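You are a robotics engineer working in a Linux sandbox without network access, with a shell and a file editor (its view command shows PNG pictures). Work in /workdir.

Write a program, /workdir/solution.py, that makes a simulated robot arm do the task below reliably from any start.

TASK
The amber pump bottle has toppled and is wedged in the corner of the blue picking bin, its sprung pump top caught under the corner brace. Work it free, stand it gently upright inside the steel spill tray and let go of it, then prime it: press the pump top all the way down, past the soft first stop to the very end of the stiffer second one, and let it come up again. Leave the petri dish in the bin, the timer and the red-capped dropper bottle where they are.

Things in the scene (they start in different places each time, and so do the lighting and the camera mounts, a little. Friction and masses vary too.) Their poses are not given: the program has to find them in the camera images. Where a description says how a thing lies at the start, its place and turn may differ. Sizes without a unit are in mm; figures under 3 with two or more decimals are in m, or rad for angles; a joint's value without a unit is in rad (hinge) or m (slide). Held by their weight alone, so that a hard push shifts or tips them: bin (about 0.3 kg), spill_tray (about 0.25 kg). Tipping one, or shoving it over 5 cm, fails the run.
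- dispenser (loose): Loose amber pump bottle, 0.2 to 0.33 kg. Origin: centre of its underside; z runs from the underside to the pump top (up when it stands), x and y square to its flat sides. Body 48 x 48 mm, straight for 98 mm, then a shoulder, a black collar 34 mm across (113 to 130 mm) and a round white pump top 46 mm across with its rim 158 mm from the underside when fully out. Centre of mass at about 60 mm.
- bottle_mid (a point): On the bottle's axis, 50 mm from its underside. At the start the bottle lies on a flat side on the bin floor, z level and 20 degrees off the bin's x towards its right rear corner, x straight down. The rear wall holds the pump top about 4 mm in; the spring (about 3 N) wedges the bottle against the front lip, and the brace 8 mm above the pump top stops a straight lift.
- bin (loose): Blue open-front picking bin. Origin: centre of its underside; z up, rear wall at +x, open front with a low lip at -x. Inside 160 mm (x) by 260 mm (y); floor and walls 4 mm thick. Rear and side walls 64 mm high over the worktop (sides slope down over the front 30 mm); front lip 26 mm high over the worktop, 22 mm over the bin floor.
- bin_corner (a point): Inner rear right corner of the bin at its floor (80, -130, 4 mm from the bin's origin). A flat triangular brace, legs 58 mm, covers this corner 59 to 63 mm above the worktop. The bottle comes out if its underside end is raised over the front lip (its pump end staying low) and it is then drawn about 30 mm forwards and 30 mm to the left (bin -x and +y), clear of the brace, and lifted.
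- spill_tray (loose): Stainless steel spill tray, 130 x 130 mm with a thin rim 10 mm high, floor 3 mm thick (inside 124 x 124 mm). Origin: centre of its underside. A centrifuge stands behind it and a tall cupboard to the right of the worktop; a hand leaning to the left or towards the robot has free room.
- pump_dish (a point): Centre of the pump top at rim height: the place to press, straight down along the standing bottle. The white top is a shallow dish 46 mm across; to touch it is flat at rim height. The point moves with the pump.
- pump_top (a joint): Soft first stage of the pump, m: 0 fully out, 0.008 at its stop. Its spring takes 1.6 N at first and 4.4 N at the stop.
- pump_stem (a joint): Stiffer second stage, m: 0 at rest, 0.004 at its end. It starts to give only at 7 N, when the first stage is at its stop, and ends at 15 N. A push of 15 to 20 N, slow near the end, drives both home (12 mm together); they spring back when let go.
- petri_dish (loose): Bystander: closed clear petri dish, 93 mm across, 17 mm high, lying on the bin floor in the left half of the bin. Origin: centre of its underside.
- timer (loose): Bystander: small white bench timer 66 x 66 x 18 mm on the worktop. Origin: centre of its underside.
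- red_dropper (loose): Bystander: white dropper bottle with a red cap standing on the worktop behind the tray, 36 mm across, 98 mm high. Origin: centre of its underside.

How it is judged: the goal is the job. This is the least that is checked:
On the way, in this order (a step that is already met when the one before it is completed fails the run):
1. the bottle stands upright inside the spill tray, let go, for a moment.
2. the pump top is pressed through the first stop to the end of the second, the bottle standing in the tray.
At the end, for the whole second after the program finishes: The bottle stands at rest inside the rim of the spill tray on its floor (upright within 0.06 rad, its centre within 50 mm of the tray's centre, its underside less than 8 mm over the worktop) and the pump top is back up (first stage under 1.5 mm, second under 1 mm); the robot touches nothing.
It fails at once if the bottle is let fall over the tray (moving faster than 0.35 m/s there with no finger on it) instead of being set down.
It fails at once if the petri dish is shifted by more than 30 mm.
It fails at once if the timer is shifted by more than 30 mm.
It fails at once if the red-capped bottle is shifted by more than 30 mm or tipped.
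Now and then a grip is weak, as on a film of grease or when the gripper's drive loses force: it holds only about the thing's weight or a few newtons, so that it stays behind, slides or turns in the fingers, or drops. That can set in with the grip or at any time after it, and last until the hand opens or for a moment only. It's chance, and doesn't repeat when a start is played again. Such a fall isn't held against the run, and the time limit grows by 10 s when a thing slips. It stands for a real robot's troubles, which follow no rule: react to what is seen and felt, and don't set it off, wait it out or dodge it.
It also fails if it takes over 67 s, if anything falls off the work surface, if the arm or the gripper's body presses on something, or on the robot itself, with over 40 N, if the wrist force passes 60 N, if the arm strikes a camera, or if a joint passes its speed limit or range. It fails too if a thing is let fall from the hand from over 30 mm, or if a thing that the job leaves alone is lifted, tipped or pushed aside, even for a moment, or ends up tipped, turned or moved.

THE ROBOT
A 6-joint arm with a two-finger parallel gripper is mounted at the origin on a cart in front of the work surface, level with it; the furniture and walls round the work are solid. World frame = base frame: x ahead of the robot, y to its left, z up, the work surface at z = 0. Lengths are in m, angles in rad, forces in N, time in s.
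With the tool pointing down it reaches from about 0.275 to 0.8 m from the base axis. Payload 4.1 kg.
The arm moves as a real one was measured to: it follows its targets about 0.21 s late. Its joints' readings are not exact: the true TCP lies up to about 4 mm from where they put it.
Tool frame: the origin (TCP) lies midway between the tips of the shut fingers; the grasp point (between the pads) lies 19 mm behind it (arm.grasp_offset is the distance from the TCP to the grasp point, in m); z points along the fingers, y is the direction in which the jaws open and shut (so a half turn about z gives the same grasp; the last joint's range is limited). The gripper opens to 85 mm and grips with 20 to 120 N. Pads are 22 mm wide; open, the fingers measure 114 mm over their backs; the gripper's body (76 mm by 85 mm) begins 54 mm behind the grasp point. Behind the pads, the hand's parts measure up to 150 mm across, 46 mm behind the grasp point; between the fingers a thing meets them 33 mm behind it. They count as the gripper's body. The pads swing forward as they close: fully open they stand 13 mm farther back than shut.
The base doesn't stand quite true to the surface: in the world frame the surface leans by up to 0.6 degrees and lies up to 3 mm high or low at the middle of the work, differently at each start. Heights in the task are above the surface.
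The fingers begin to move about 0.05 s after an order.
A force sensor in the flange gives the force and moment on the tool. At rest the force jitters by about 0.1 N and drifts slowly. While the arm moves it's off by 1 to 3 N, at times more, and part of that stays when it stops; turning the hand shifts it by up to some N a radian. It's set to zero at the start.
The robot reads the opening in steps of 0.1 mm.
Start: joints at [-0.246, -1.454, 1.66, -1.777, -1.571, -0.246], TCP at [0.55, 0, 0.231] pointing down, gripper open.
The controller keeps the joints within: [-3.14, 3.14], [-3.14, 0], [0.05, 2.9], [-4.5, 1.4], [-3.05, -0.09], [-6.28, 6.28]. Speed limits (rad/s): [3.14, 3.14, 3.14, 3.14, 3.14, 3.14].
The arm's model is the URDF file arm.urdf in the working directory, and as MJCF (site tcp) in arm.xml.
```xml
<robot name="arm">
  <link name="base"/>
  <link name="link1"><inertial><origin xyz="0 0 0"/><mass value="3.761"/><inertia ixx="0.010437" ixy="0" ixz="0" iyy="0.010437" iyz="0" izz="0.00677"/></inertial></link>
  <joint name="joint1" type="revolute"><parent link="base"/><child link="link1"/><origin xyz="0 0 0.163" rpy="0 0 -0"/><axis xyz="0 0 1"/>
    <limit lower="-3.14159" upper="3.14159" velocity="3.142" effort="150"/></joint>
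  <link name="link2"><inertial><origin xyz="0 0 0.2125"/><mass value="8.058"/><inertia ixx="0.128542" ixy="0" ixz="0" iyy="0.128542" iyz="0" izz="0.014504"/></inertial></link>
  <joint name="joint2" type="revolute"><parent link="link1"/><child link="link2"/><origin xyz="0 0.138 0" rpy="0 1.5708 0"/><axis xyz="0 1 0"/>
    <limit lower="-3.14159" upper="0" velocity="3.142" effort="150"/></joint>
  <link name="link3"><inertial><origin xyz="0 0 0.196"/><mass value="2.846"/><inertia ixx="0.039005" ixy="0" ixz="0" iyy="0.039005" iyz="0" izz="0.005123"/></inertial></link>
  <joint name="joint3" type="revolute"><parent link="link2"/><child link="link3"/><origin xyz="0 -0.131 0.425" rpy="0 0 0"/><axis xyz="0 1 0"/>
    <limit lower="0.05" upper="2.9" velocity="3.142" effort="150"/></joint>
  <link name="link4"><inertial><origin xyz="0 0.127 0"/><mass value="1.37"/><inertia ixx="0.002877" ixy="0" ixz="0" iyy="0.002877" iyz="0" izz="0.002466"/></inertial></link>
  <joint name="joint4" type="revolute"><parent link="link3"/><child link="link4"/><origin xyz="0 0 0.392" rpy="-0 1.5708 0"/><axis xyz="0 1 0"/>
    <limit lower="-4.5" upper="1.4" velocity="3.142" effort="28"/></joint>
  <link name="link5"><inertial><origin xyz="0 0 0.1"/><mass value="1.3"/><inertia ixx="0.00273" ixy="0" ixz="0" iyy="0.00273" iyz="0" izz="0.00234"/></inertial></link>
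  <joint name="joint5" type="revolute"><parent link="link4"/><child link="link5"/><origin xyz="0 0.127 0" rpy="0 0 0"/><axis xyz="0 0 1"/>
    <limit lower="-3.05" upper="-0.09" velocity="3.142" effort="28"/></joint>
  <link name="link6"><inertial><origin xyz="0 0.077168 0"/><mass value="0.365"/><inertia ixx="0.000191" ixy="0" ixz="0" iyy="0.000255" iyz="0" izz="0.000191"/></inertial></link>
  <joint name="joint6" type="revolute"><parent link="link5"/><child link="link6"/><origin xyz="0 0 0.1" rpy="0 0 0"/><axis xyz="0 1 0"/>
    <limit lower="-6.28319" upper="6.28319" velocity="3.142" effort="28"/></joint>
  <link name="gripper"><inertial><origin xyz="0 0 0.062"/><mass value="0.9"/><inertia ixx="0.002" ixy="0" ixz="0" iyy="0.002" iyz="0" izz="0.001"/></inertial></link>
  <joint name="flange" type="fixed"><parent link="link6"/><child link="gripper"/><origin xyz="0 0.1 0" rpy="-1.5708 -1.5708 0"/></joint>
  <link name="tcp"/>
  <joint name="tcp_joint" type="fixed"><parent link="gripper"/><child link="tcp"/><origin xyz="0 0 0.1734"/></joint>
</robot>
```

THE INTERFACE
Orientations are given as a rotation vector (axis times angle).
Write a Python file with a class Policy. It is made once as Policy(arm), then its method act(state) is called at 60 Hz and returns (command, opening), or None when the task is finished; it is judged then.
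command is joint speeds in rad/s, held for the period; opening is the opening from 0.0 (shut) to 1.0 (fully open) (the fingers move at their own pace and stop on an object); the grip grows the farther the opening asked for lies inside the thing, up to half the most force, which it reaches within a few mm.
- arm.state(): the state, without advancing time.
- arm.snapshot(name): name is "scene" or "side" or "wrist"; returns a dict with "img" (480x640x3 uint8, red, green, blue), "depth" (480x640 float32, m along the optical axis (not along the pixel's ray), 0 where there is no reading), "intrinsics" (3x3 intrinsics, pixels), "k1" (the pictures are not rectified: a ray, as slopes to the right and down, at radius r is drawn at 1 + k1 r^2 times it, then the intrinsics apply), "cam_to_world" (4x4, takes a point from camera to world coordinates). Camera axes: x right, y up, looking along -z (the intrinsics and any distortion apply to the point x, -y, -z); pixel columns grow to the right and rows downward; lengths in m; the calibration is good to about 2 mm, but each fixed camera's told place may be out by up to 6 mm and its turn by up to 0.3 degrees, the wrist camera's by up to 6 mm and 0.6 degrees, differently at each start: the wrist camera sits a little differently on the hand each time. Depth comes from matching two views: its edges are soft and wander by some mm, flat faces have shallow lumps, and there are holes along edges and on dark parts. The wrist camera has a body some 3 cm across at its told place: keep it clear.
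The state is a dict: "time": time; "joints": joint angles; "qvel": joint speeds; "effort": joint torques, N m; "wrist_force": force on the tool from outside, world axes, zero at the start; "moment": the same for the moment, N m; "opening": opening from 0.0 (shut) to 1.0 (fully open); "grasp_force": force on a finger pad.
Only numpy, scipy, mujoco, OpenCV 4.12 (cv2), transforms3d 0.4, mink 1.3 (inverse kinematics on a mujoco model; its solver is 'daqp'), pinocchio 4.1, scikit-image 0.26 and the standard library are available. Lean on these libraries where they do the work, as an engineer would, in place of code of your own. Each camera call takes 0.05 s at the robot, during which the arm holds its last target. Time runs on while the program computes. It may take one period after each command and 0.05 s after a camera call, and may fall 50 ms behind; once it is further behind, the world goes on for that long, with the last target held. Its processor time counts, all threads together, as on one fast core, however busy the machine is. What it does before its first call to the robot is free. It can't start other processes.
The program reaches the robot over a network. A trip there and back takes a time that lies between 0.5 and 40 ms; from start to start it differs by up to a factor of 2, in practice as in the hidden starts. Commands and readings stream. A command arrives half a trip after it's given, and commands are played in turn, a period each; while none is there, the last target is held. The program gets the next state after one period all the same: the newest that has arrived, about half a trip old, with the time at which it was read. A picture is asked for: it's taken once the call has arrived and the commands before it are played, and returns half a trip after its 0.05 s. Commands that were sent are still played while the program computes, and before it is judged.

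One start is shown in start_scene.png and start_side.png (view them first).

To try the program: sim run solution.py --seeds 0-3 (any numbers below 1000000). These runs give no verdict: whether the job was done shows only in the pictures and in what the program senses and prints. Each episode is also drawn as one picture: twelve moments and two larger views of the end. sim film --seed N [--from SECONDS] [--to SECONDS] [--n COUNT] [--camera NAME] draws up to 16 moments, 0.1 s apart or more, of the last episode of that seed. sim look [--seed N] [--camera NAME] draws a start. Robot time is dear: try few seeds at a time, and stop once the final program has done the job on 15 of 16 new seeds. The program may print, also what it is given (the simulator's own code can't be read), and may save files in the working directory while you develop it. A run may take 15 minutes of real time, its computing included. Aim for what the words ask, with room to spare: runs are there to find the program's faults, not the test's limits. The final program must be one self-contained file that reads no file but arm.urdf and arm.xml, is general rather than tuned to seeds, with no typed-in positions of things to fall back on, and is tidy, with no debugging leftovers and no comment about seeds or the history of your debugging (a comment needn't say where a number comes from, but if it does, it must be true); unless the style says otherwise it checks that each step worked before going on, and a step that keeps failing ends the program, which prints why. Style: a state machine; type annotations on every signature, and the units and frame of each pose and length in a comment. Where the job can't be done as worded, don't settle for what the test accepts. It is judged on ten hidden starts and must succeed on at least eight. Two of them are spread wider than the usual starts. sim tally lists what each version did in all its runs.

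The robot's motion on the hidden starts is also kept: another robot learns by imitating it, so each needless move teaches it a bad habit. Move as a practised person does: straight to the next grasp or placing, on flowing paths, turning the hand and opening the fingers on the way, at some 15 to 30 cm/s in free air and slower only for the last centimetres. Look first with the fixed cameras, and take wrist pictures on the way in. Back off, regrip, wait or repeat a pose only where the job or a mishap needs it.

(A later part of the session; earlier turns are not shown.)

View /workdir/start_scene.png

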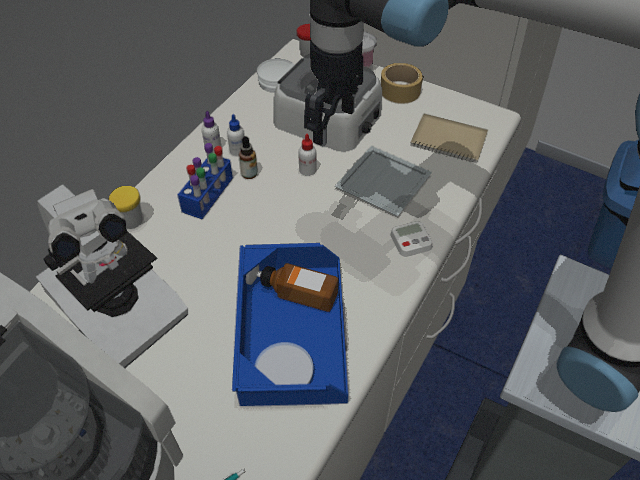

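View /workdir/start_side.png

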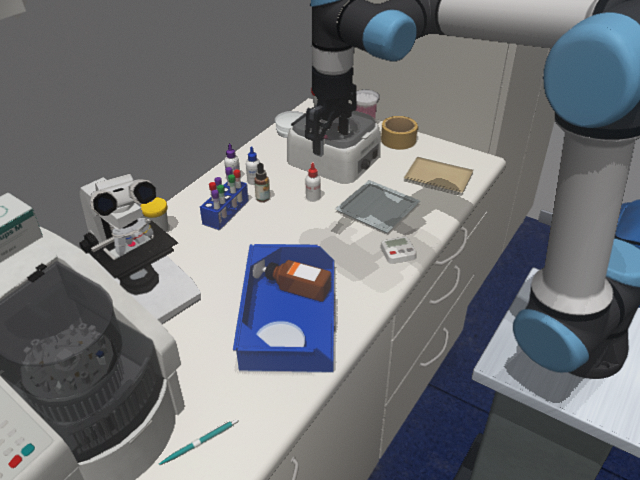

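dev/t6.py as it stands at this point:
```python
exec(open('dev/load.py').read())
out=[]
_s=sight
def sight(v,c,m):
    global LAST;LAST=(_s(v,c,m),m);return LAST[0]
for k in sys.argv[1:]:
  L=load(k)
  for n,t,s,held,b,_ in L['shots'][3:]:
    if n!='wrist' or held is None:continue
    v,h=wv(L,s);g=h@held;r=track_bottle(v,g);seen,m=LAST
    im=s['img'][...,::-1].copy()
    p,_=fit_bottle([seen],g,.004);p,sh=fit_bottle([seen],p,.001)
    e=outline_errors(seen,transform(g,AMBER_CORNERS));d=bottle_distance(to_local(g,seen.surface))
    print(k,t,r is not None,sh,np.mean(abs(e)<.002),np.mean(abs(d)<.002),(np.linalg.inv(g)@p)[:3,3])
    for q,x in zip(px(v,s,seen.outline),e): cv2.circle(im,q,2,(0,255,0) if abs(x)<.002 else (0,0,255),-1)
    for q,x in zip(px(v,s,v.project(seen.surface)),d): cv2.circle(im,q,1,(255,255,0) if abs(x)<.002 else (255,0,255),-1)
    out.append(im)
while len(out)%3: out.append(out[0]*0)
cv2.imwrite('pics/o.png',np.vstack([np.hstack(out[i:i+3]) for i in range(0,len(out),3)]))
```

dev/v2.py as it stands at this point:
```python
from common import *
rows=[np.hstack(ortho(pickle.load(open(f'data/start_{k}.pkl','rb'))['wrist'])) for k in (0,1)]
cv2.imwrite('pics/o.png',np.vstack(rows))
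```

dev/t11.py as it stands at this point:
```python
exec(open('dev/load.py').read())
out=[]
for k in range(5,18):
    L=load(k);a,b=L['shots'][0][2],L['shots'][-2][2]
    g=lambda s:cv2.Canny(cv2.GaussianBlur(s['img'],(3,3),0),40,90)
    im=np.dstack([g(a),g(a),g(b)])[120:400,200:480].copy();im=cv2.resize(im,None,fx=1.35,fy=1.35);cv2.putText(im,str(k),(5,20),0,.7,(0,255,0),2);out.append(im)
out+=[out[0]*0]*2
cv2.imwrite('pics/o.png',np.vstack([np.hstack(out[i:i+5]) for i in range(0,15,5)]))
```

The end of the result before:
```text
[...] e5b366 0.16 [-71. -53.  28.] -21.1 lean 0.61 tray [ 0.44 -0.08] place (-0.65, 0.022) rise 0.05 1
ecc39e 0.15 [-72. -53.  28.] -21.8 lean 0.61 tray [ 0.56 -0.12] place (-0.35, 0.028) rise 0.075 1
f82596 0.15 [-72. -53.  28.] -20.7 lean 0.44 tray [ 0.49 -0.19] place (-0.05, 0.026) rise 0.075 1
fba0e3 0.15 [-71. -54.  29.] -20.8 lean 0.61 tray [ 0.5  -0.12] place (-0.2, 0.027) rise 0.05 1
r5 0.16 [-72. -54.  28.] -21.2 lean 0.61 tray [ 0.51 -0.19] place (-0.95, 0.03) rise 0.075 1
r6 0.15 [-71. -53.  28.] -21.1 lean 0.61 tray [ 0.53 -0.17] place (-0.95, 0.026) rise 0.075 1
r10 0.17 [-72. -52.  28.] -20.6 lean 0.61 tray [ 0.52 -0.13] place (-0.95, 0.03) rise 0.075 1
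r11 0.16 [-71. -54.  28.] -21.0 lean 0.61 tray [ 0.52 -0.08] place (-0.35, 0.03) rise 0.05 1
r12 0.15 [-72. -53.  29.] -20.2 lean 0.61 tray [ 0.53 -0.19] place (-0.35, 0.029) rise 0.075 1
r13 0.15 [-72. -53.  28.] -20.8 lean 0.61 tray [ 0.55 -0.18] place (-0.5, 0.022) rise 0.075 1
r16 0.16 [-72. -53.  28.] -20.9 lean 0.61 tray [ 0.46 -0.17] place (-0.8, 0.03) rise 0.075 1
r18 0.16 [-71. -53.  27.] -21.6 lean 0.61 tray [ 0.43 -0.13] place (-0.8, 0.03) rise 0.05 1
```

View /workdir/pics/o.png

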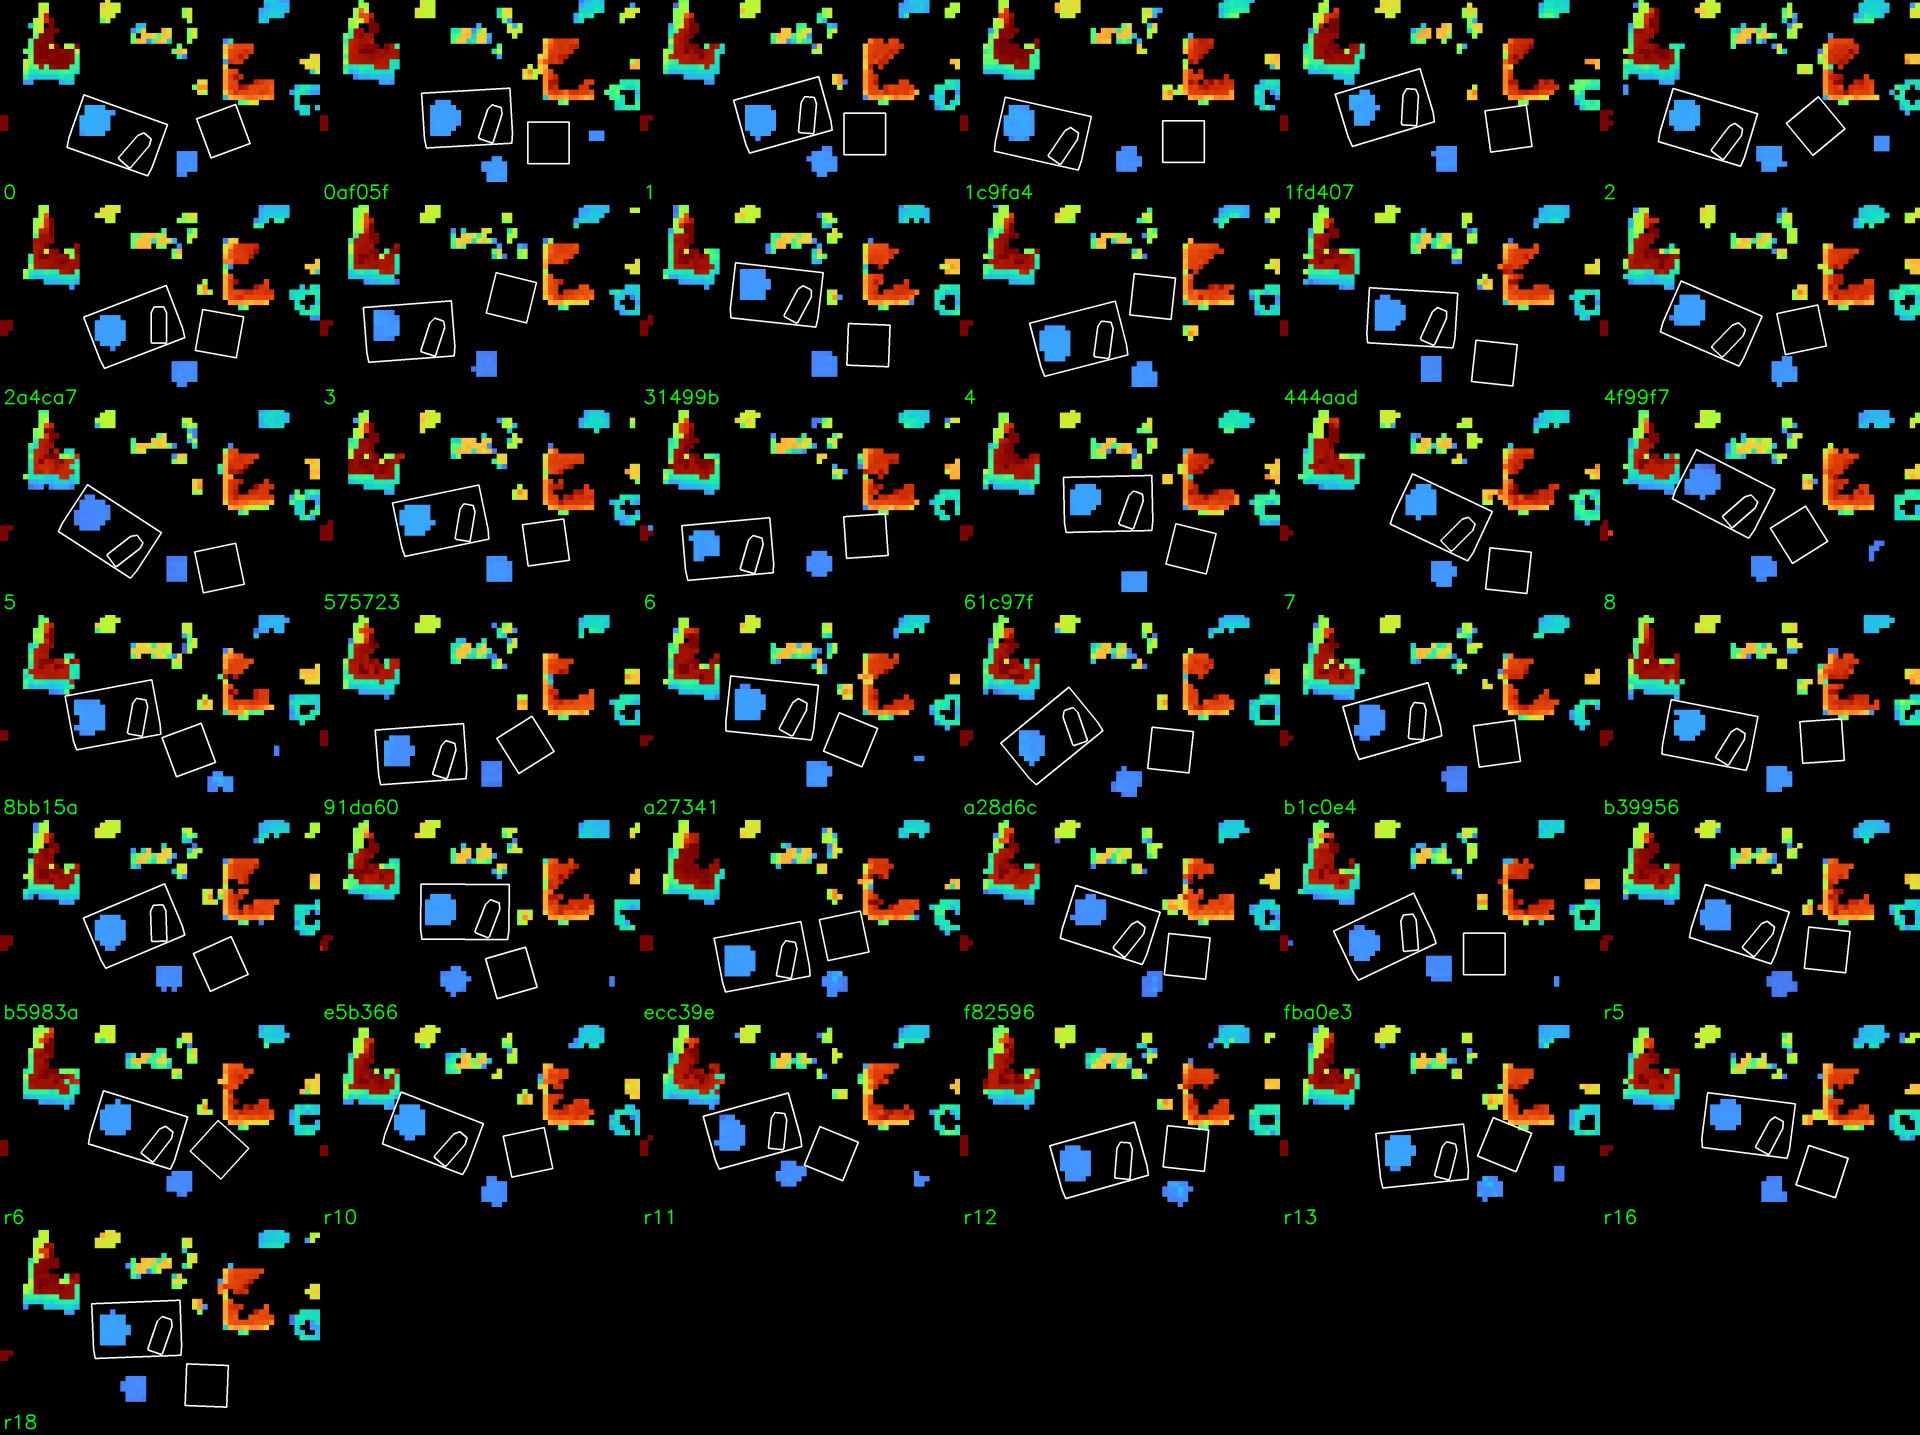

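```bash
cd /workdir; md5sum solution.py; sim run solution.py --seeds 300-307 | grep -v drawn
```

```text
8a8ae51884d9e6a25b682033bd3a65d8  solution.py
seed 300: ran (15.12 s, 0.15 s of it while the program computed)
  peaks (forces smoothed over 0.04 s; joint_speed as a share of its limit): {'wrist_N': 19.69, 'joint_speed': 0.72}
  printed:
    done at 13.7 s
seed 301: ran (14.67 s, 0.12 s of it while the program computed)
  peaks (forces smoothed over 0.04 s; joint_speed as a share of its limit): {'wrist_N': 18.73, 'joint_speed': 0.54}
  printed:
    done at 13.3 s
seed 302: ran (15.15 s, 0.15 s of it while the program computed)
  peaks (forces smoothed over 0.04 s; joint_speed as a share of its limit): {'wrist_N': 19.13, 'joint_speed': 0.7}
  printed:
    done at 13.8 s
seed 303: ran (15.06 s, 0.17 s of it while the program computed)
  peaks (forces smoothed over 0.04 s; joint_speed as a share of its limit): {'wrist_N': 19.16, 'joint_speed': 0.62}
  printed:
    done at 13.7 s
seed 304: ran (15.17 s, 0.14 s of it while the program computed)
  peaks (forces smoothed over 0.04 s; joint_speed as a share of its limit): {'wrist_N': 20.22, 'joint_speed': 0.6}
  printed:
    done at 13.8 s
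seed 305: ran (14.93 s, 0.19 s of it while the program computed)
  peaks (forces smoothed over 0.04 s; joint_speed as a share of its limit): {'wrist_N': 19.57, 'joint_speed': 0.74}
  printed:
    done at 13.6 s
seed 306: ran (15.11 s, 0.18 s of it while the program computed)
  peaks (forces smoothed over 0.04 s; joint_speed as a share of its limit): {'wrist_N': 19.71, 'joint_speed': 0.64}
  printed:
    done at 13.7 s
seed 307: ran (14.67 s, 0.12 s of it while the program computed)
  peaks (forces smoothed over 0.04 s; joint_speed as a share of its limit): {'wrist_N': 19.67, 'joint_speed': 0.74}
  printed:
    done at 13.3 s
8 run
```

```bash
cd /workdir; sim run solution.py --seeds 308-315 | grep -v drawn; cat > dev/mont.py <<'E'
import cv2,glob,numpy as np,sys
out=[]
for s in range(int(sys.argv[1]),int(sys.argv[2])+1):
    im=cv2.imread(sorted(glob.glob(f'pics/film_*_{s}.png'))[-1])
    a=im[0:225,0:300][30:180,70:260];b=im[450:675,900:1200][30:180,70:260]
    t=np.hstack([cv2.resize(a,(304,240),interpolation=cv2.INTER_CUBIC),cv2.resize(b,(304,240),interpolation=cv2.INTER_CUBIC),cv2.resize(im[675:,:600],(320,240),interpolation=cv2.INTER_AREA)]);cv2.putText(t,str(s),(5,20),0,.7,(0,255,0),2);out.append(t)
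cv2.imwrite('pics/o.png',np.vstack([np.hstack(out[i:i+2]) for i in range(0,len(out),2)]))
E
python dev/mont.py 300 315
```

View /workdir/pics/o.png

```text
seed 308: ran (15.09 s, 0.16 s of it while the program computed)
  peaks (forces smoothed over 0.04 s; joint_speed as a share of its limit): {'wrist_N': 19.68, 'joint_speed': 0.65}
  printed:
    done at 13.7 s
seed 309: stopped at 10.12 s: the force at the wrist passed 60 N (10.12 s, 0.17 s of it while the program computed)
  peaks (forces smoothed over 0.04 s; joint_speed as a share of its limit): {'wrist_N': 60.6, 'joint_speed': 0.76}
seed 310: ran (14.95 s, 0.14 s of it while the program computed)
  peaks (forces smoothed over 0.04 s; joint_speed as a share of its limit): {'wrist_N': 19.39, 'joint_speed': 0.73}
  printed:
    done at 13.6 s
seed 311: ran (14.84 s, 0.14 s of it while the program computed)
  peaks (forces smoothed over 0.04 s; joint_speed as a share of its limit): {'wrist_N': 19.29, 'joint_speed': 0.6}
  printed:
    done at 13.5 s
seed 312: ran (15.45 s, 0.14 s of it while the program computed)
  peaks (forces smoothed over 0.04 s; joint_speed as a share of its limit): {'wrist_N': 19.39, 'joint_speed': 0.58}
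  printed:
    done at 14.1 s
seed 313: ran (14.92 s, 0.15 s of it while the program computed)
  peaks (forces smoothed over 0.04 s; joint_speed as a share of its limit): {'wrist_N': 19.31, 'joint_speed': 0.75}
  printed:
    done at 13.5 s
seed 314: ran (15.02 s, 0.15 s of it while the program computed)
  peaks (forces smoothed over 0.04 s; joint_speed as a share of its limit): {'wrist_N': 19.07, 'joint_speed': 0.74}
  printed:
    done at 13.6 s
seed 315: ran (14.71 s, 0.12 s of it while the program computed)
  peaks (forces smoothed over 0.04 s; joint_speed as a share of its limit): {'wrist_N': 19.74, 'joint_speed': 0.7}
  printed:
    done at 13.3 s
8 run
```

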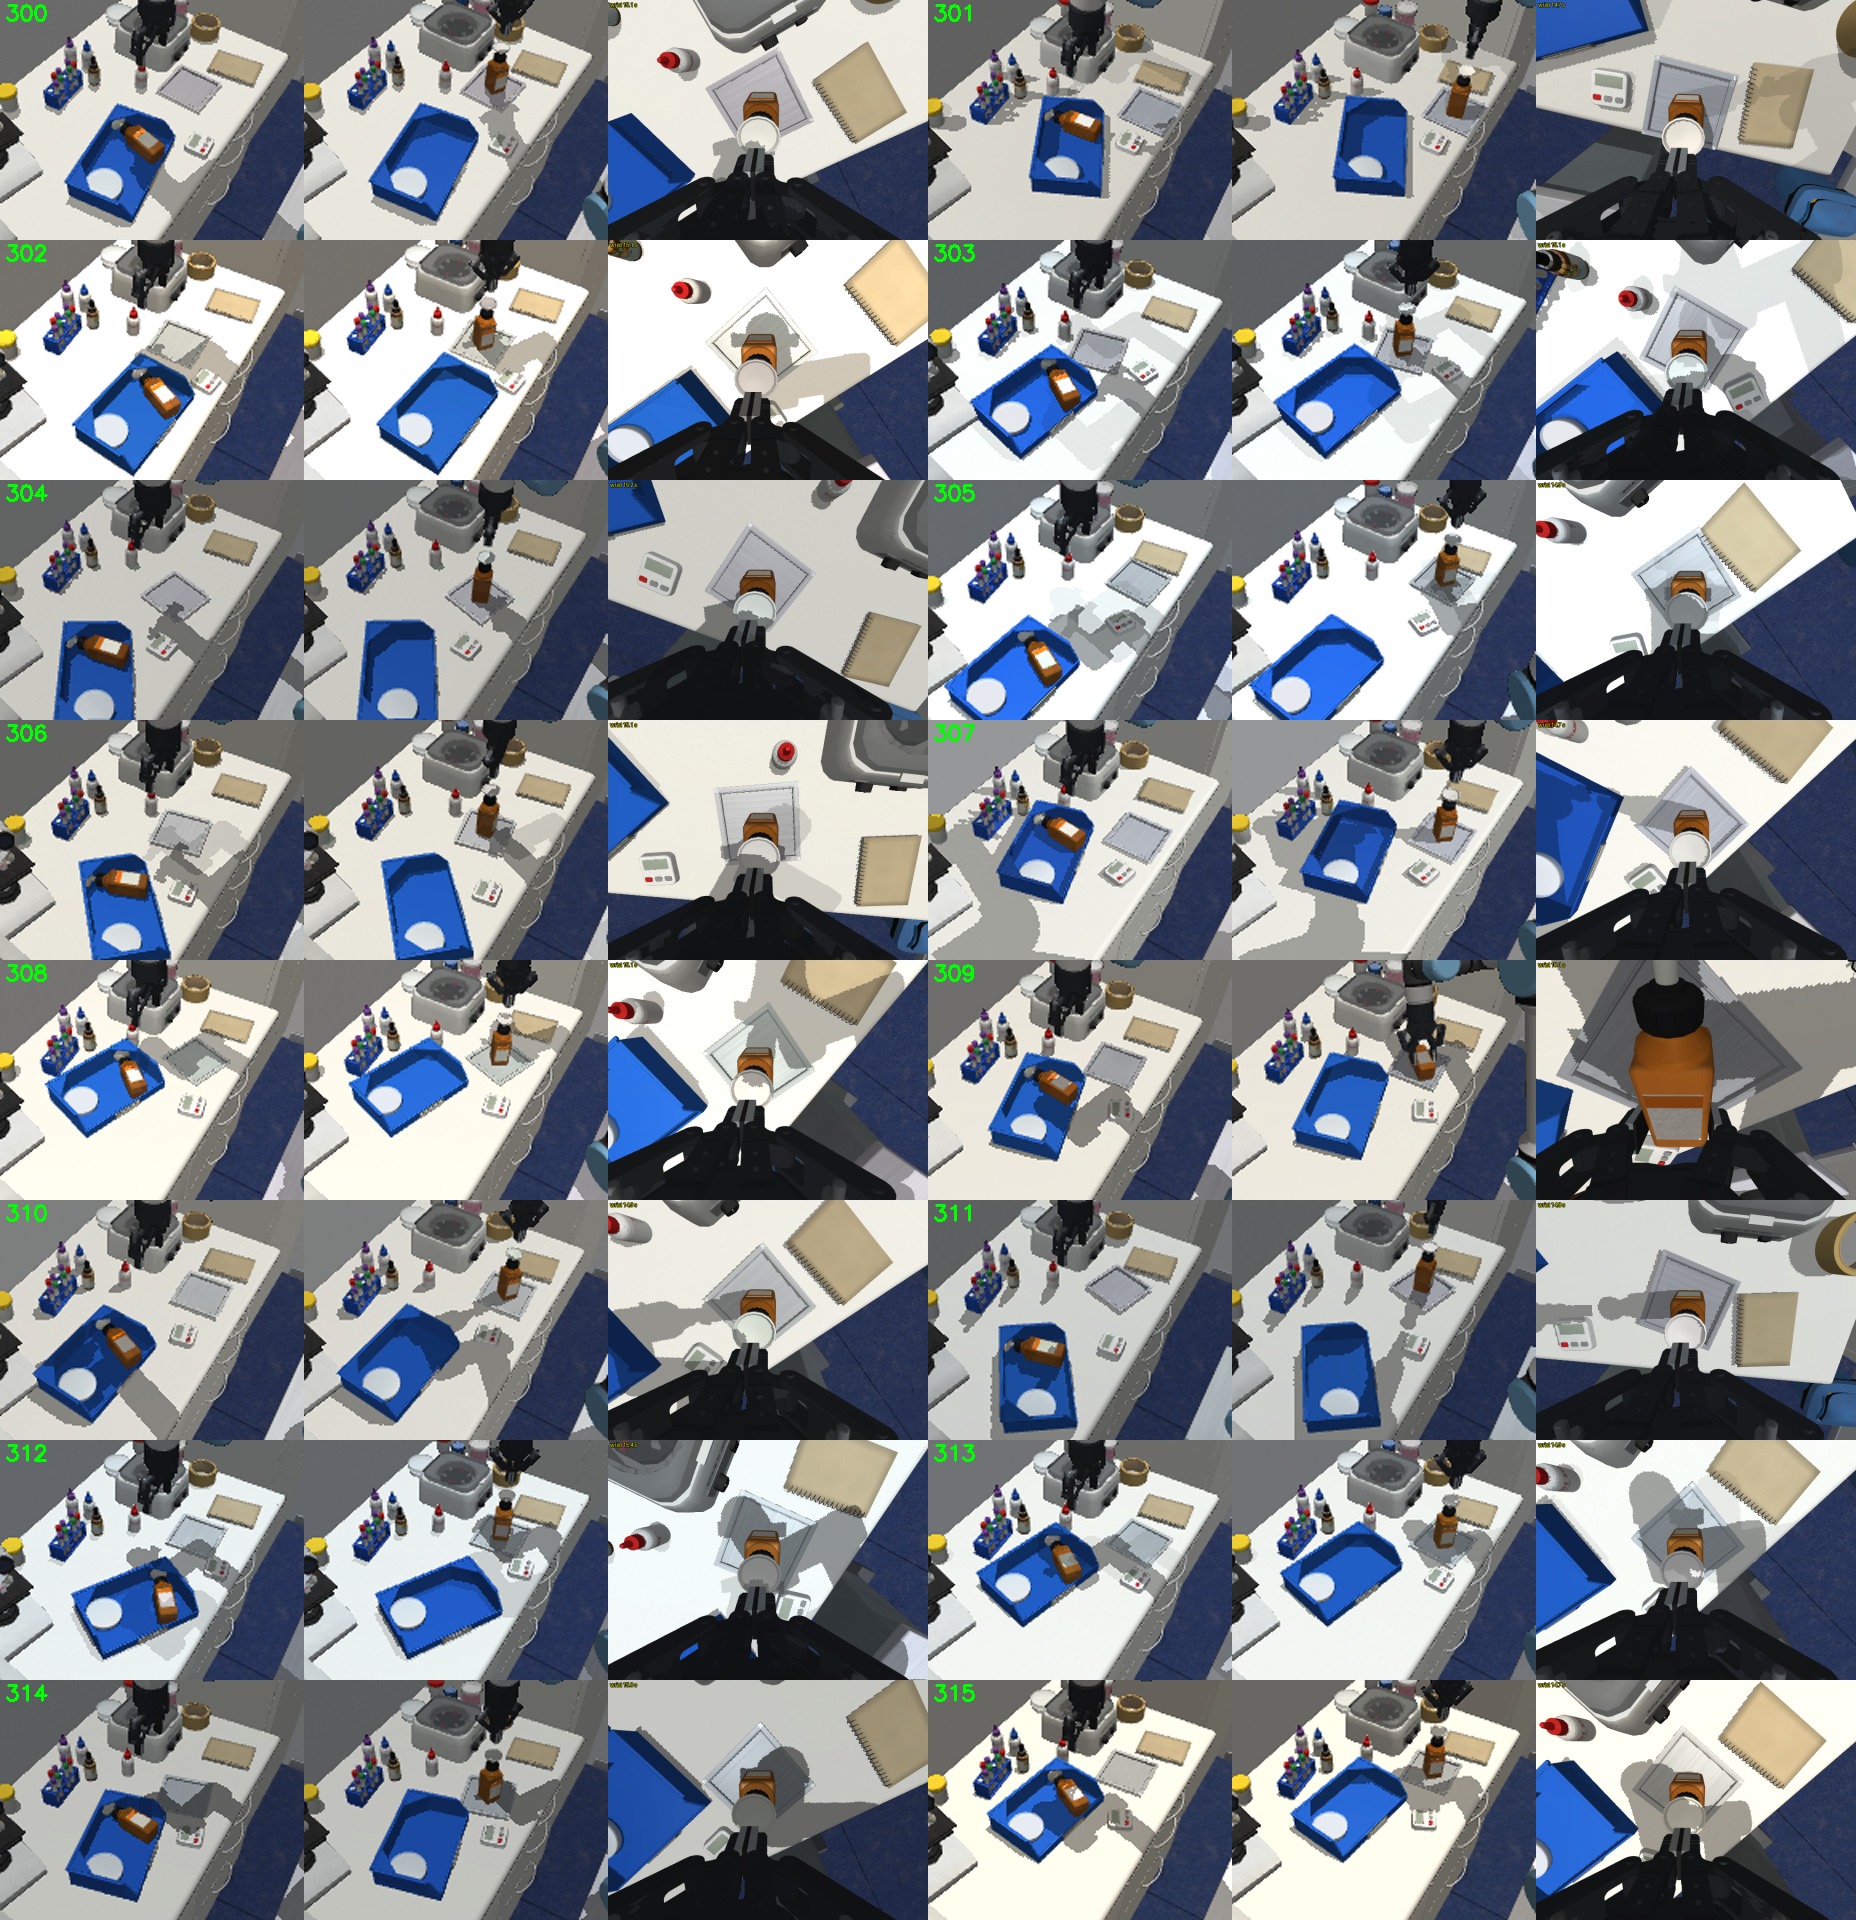

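```bash
cd /workdir; sim film --seed 309 --from 5 --to 10.1 --n 16 --camera wrist; cp pics/part_*309.png pics/a.png;  sim film --seed 309 --from 5 --to 10.1 --n 16 --camera side; python -c "
import cv2,glob,numpy as np,os
f=max(glob.glob('pics/part_*309.png'),key=os.path.getmtime);b=cv2.imread(f)
t=[cv2.resize(b[r*225:r*225+225,c*300:c*300+300][40:140,130:263],(300,225),interpolation=cv2.INTER_CUBIC) for r in range(4) for c in range(4)]
cv2.imwrite('pics/o.png',np.vstack([cv2.imread('pics/a.png')]+[np.hstack(t[i:i+4]) for i in range(0,16,4)]))"
```

View /workdir/pics/o.png

```text
picture: /workdir/pics/part_1_309.png
picture: /workdir/pics/part_2_309.png
```

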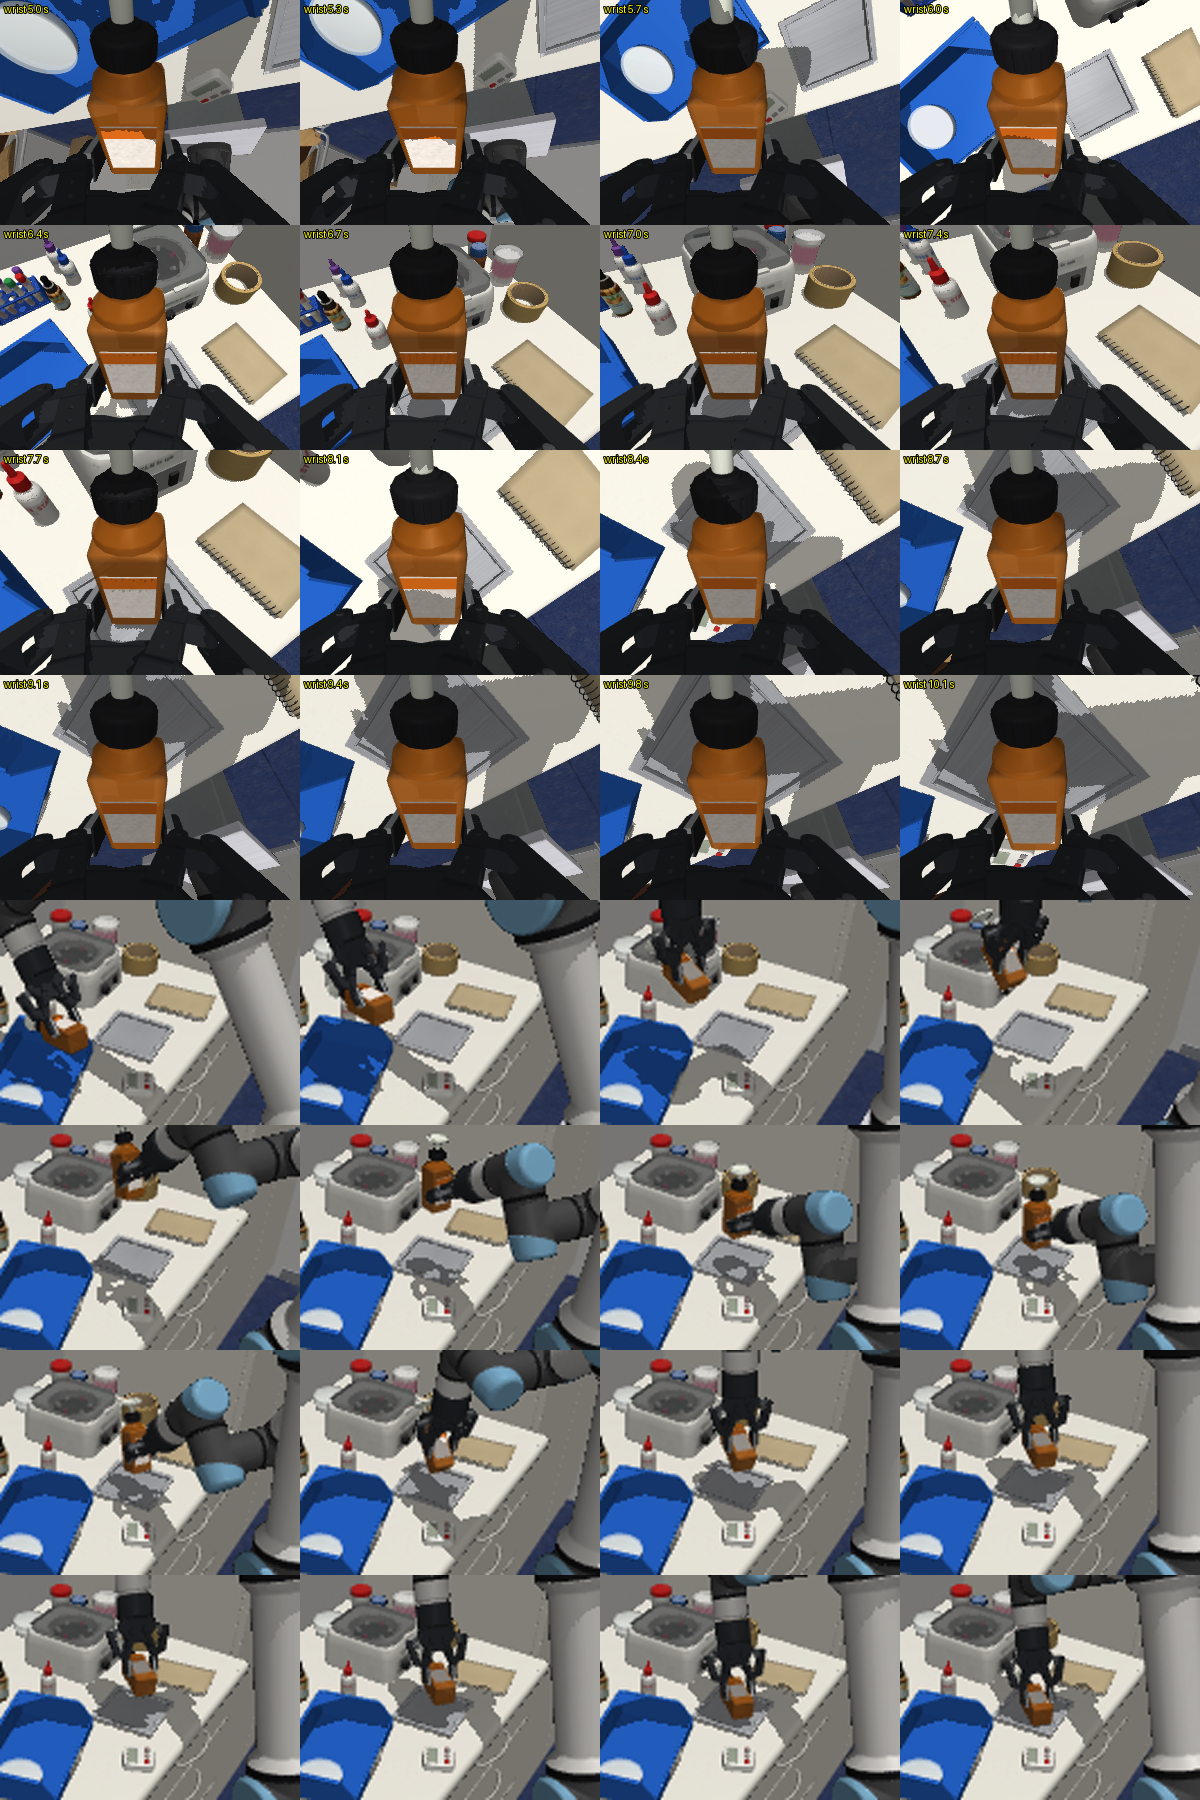

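```bash
cd /workdir; (cat dev/logged.py; cat <<'E'

def _ld(self):
    raise GiveUp("dev stop")
    yield
_Base.lay_down=_ld
E
) > dev/f_k.py; sim run dev/f_k.py --seeds 309; python dev/t6.py 19
```

View /workdir/pics/o.png

```text
seed 309: ran (15.06 s, 0.14 s of it while the program computed)
  peaks (forces smoothed over 0.04 s; joint_speed as a share of its limit): {'wrist_N': 19.6, 'joint_speed': 0.74}
  printed:
      hold 3.73 1.6 tilt 1.751 [0.0559 0.2083 0.057 ]
      hold 4.93 0.2 tilt 1.759 [0.0226 0.2249 0.1542]
      hold 6.63 0.3 tilt 0.05 [0.0026 0.0002 0.1256]
      hold 7.87 0.1 tilt 0.014 [ 0.     -0.001   0.0048]
    done at 13.5 s
    peak dF [('survey', 0), ('reach', 4), ('grip', 6), ('free', 10), ('carry', 8), ('set_down', 16), ('release', 13), ('press', 24), ('confirm', 21)]
    bin moved mm [ 2.7 -2.2] deg 0.5
    log 19 [('survey', 0.0), ('reach', 0.0), ('grip', 2.5), ('free', 2.7), ('carry', 3.8), ('set_down', 6.6), ('release', 7.9), ('press', 9.1), ('confirm', 12.4)] placing [ 0.464 -0.16   0.042 -0.35  -0.974  0.   ]
seed 309 drawn, picture: /workdir/pics/film_73_309.png
1 run
19 3.7333 True 0.978125 0.9583333333333334 0.98 [-0.0011 -0.0006  0.0012]
19 4.9333 True 0.990625 1.0 0.985 [ 0.0002 -0.0008 -0.0001]
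19 6.6333 True 0.990625 1.0 0.99 [-0.0002 -0.002   0.0001]
19 7.8667 True 0.990625 1.0 0.98 [ 0.0001 -0.0009 -0.    ]
```

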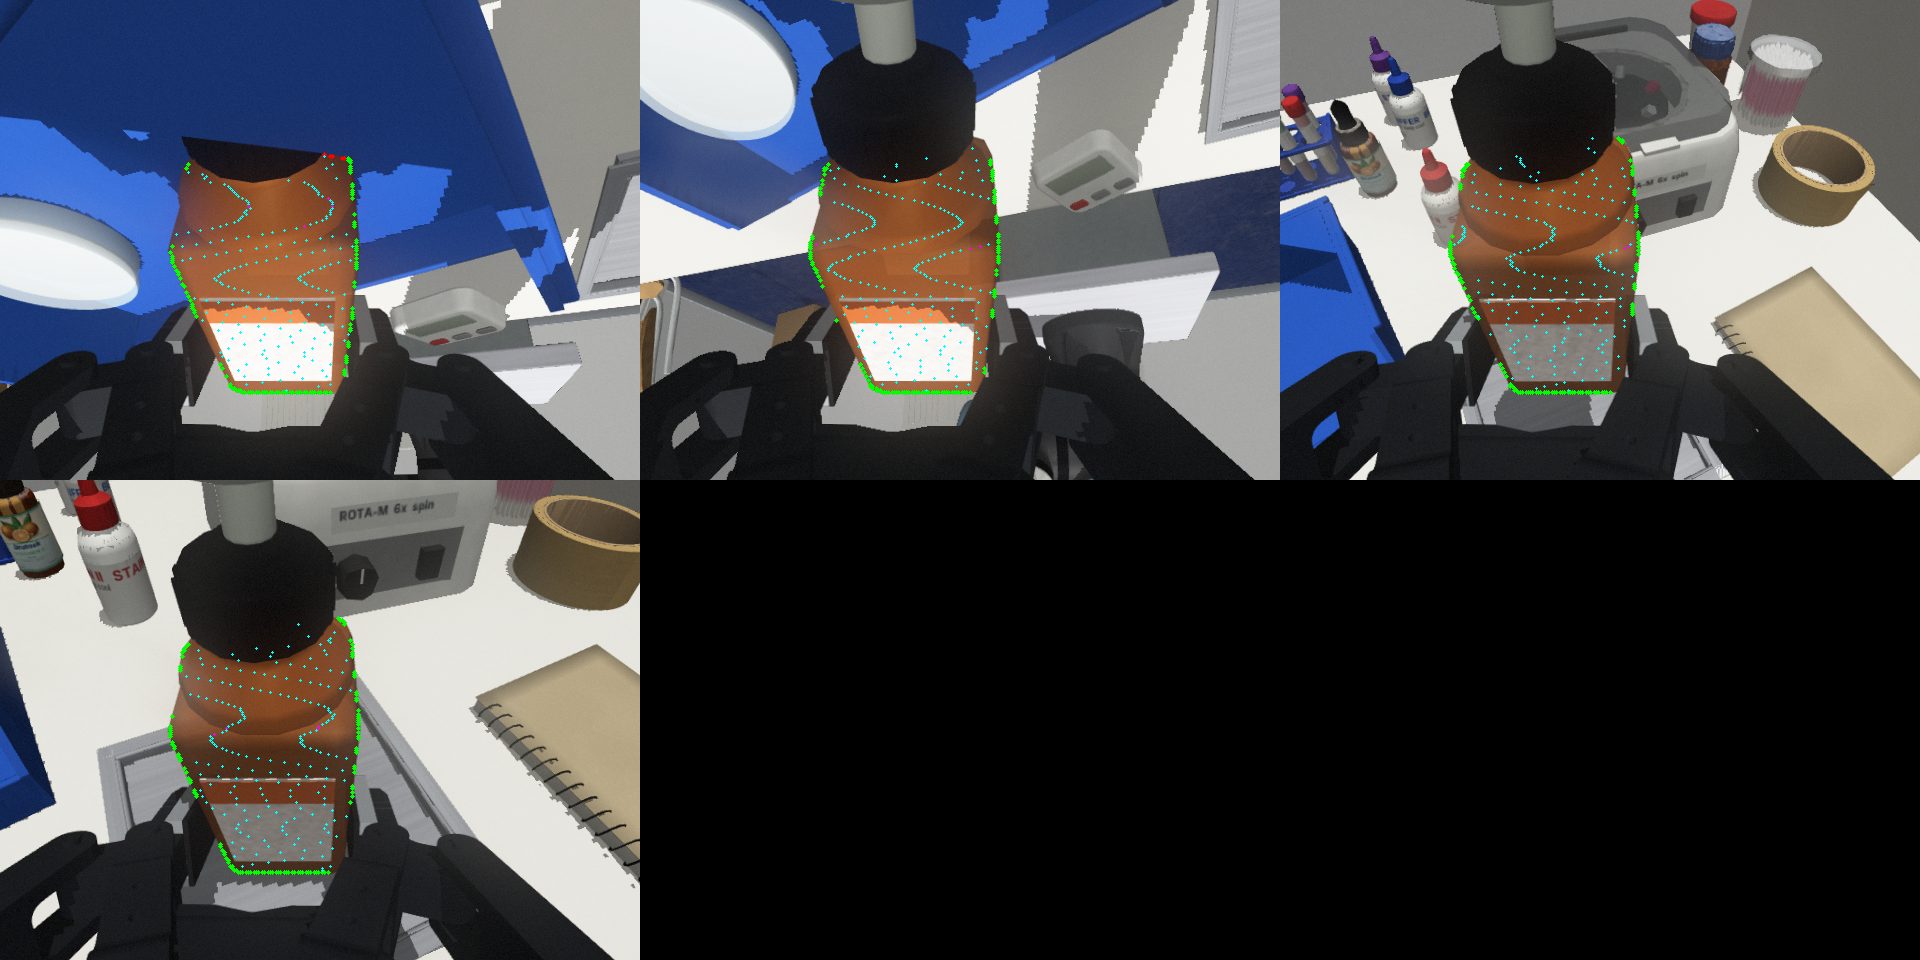

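```bash
cd /workdir; cat > dev/t12.py <<'E'
exec(open('dev/load.py').read())
L=load(19);d={n:s for n,_,s,*_ in L['shots'][:3]};d['state']=L['ticks'][0][0]
class Arm:
    grasp_offset=.0187
    def state(s):return d['state']
    def snapshot(s,n):return d[n]
p=Policy(Arm());list(p.survey());p.cell.put_bin(L['shots'][4][5])
i=[e[2] for e in L['ev'] if e[0]=='set_down'][0];q=L['ticks'][i][2];held=L['shots'][-4][3];pl=L['placing'];rng=np.random.default_rng(0)
print(p.cell.gaps([pl,backed_off(pl,.04)],q,.072),p.cell.gaps([pl],q,.072,held)[0])
bad=0;G=[]
for k in range(3000):
    h=make_pose(rng.normal(0,.0007,3)*[1,0,1],(0,rng.normal(0,.01),0))@held;T=make_pose(rng.normal(0,.002,3))@p.tray
    r=plan_placing(p.cell,T,h,pl+shift(.007*UP),q,True,pl[3:4])
    if r is None:
        bad+=1;c=p.cell.data.contact;m=p.cell.model
        if bad<6 and len(c.dist): j=c.dist.argmin();print(c.dist[j],m.geom_type[c.geom[j]],m.geom_bodyid[c.geom[j]])
print('none',bad)
# tracker over all logged in-hand pictures with noise
worst=[]
for k in (5,6,7,8,15,19):
  L=load(k)
  for n,t,s,held,b,_ in L['shots'][3:]:
    if held is None or n!='wrist':continue
    v,h=wv(L,s);ref=track_held_bottle(v,h,held)
    for _ in range(12):
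        s2=dict(s,img=np.clip(s['img']*rng.uniform(.8,1.15)+rng.normal(0,2,s['img'].shape),0,255).astype(np.uint8));v,h=wv(L,s2)
        r=track_held_bottle(v,h,make_pose(rng.normal(0,.0007,3),(0,rng.normal(0,.01),0))@held)
        worst.append(99 if r is None else moved_by(between_pads(np.linalg.inv(h)@r),between_pads(np.linalg.inv(h)@ref))*1000)
print(len(worst),np.sort(worst)[-8:])
E
OMP_NUM_THREADS=1 python dev/t12.py
```

```text
(array([0.03  , 0.0197]), array([-0.8846, -0.9419,  2.7812, -4.3126, -1.1358, -0.3212])) [0.03]
Traceback (most recent call last):
  File "/workdir/dev/t12.py", line 12, in <module>
    h=make_pose(rng.normal(0,.0007,3)*[1,0,1],(0,rng.normal(0,.01),0))@held;T=make_pose(rng.normal(0,.002,3))@p.tray
      ~~~~~~~~~~~~~~~~~~~~~~~~~~~~~~~~~~~~~~~~~~~~~~~~~~~~~~~~~~~~~~~~^~~~~
ValueError: matmul: Input operand 1 does not have enough dimensions (has 0, gufunc core with signature (n?,k),(k,m?)->(n?,m?) requires 1)
```

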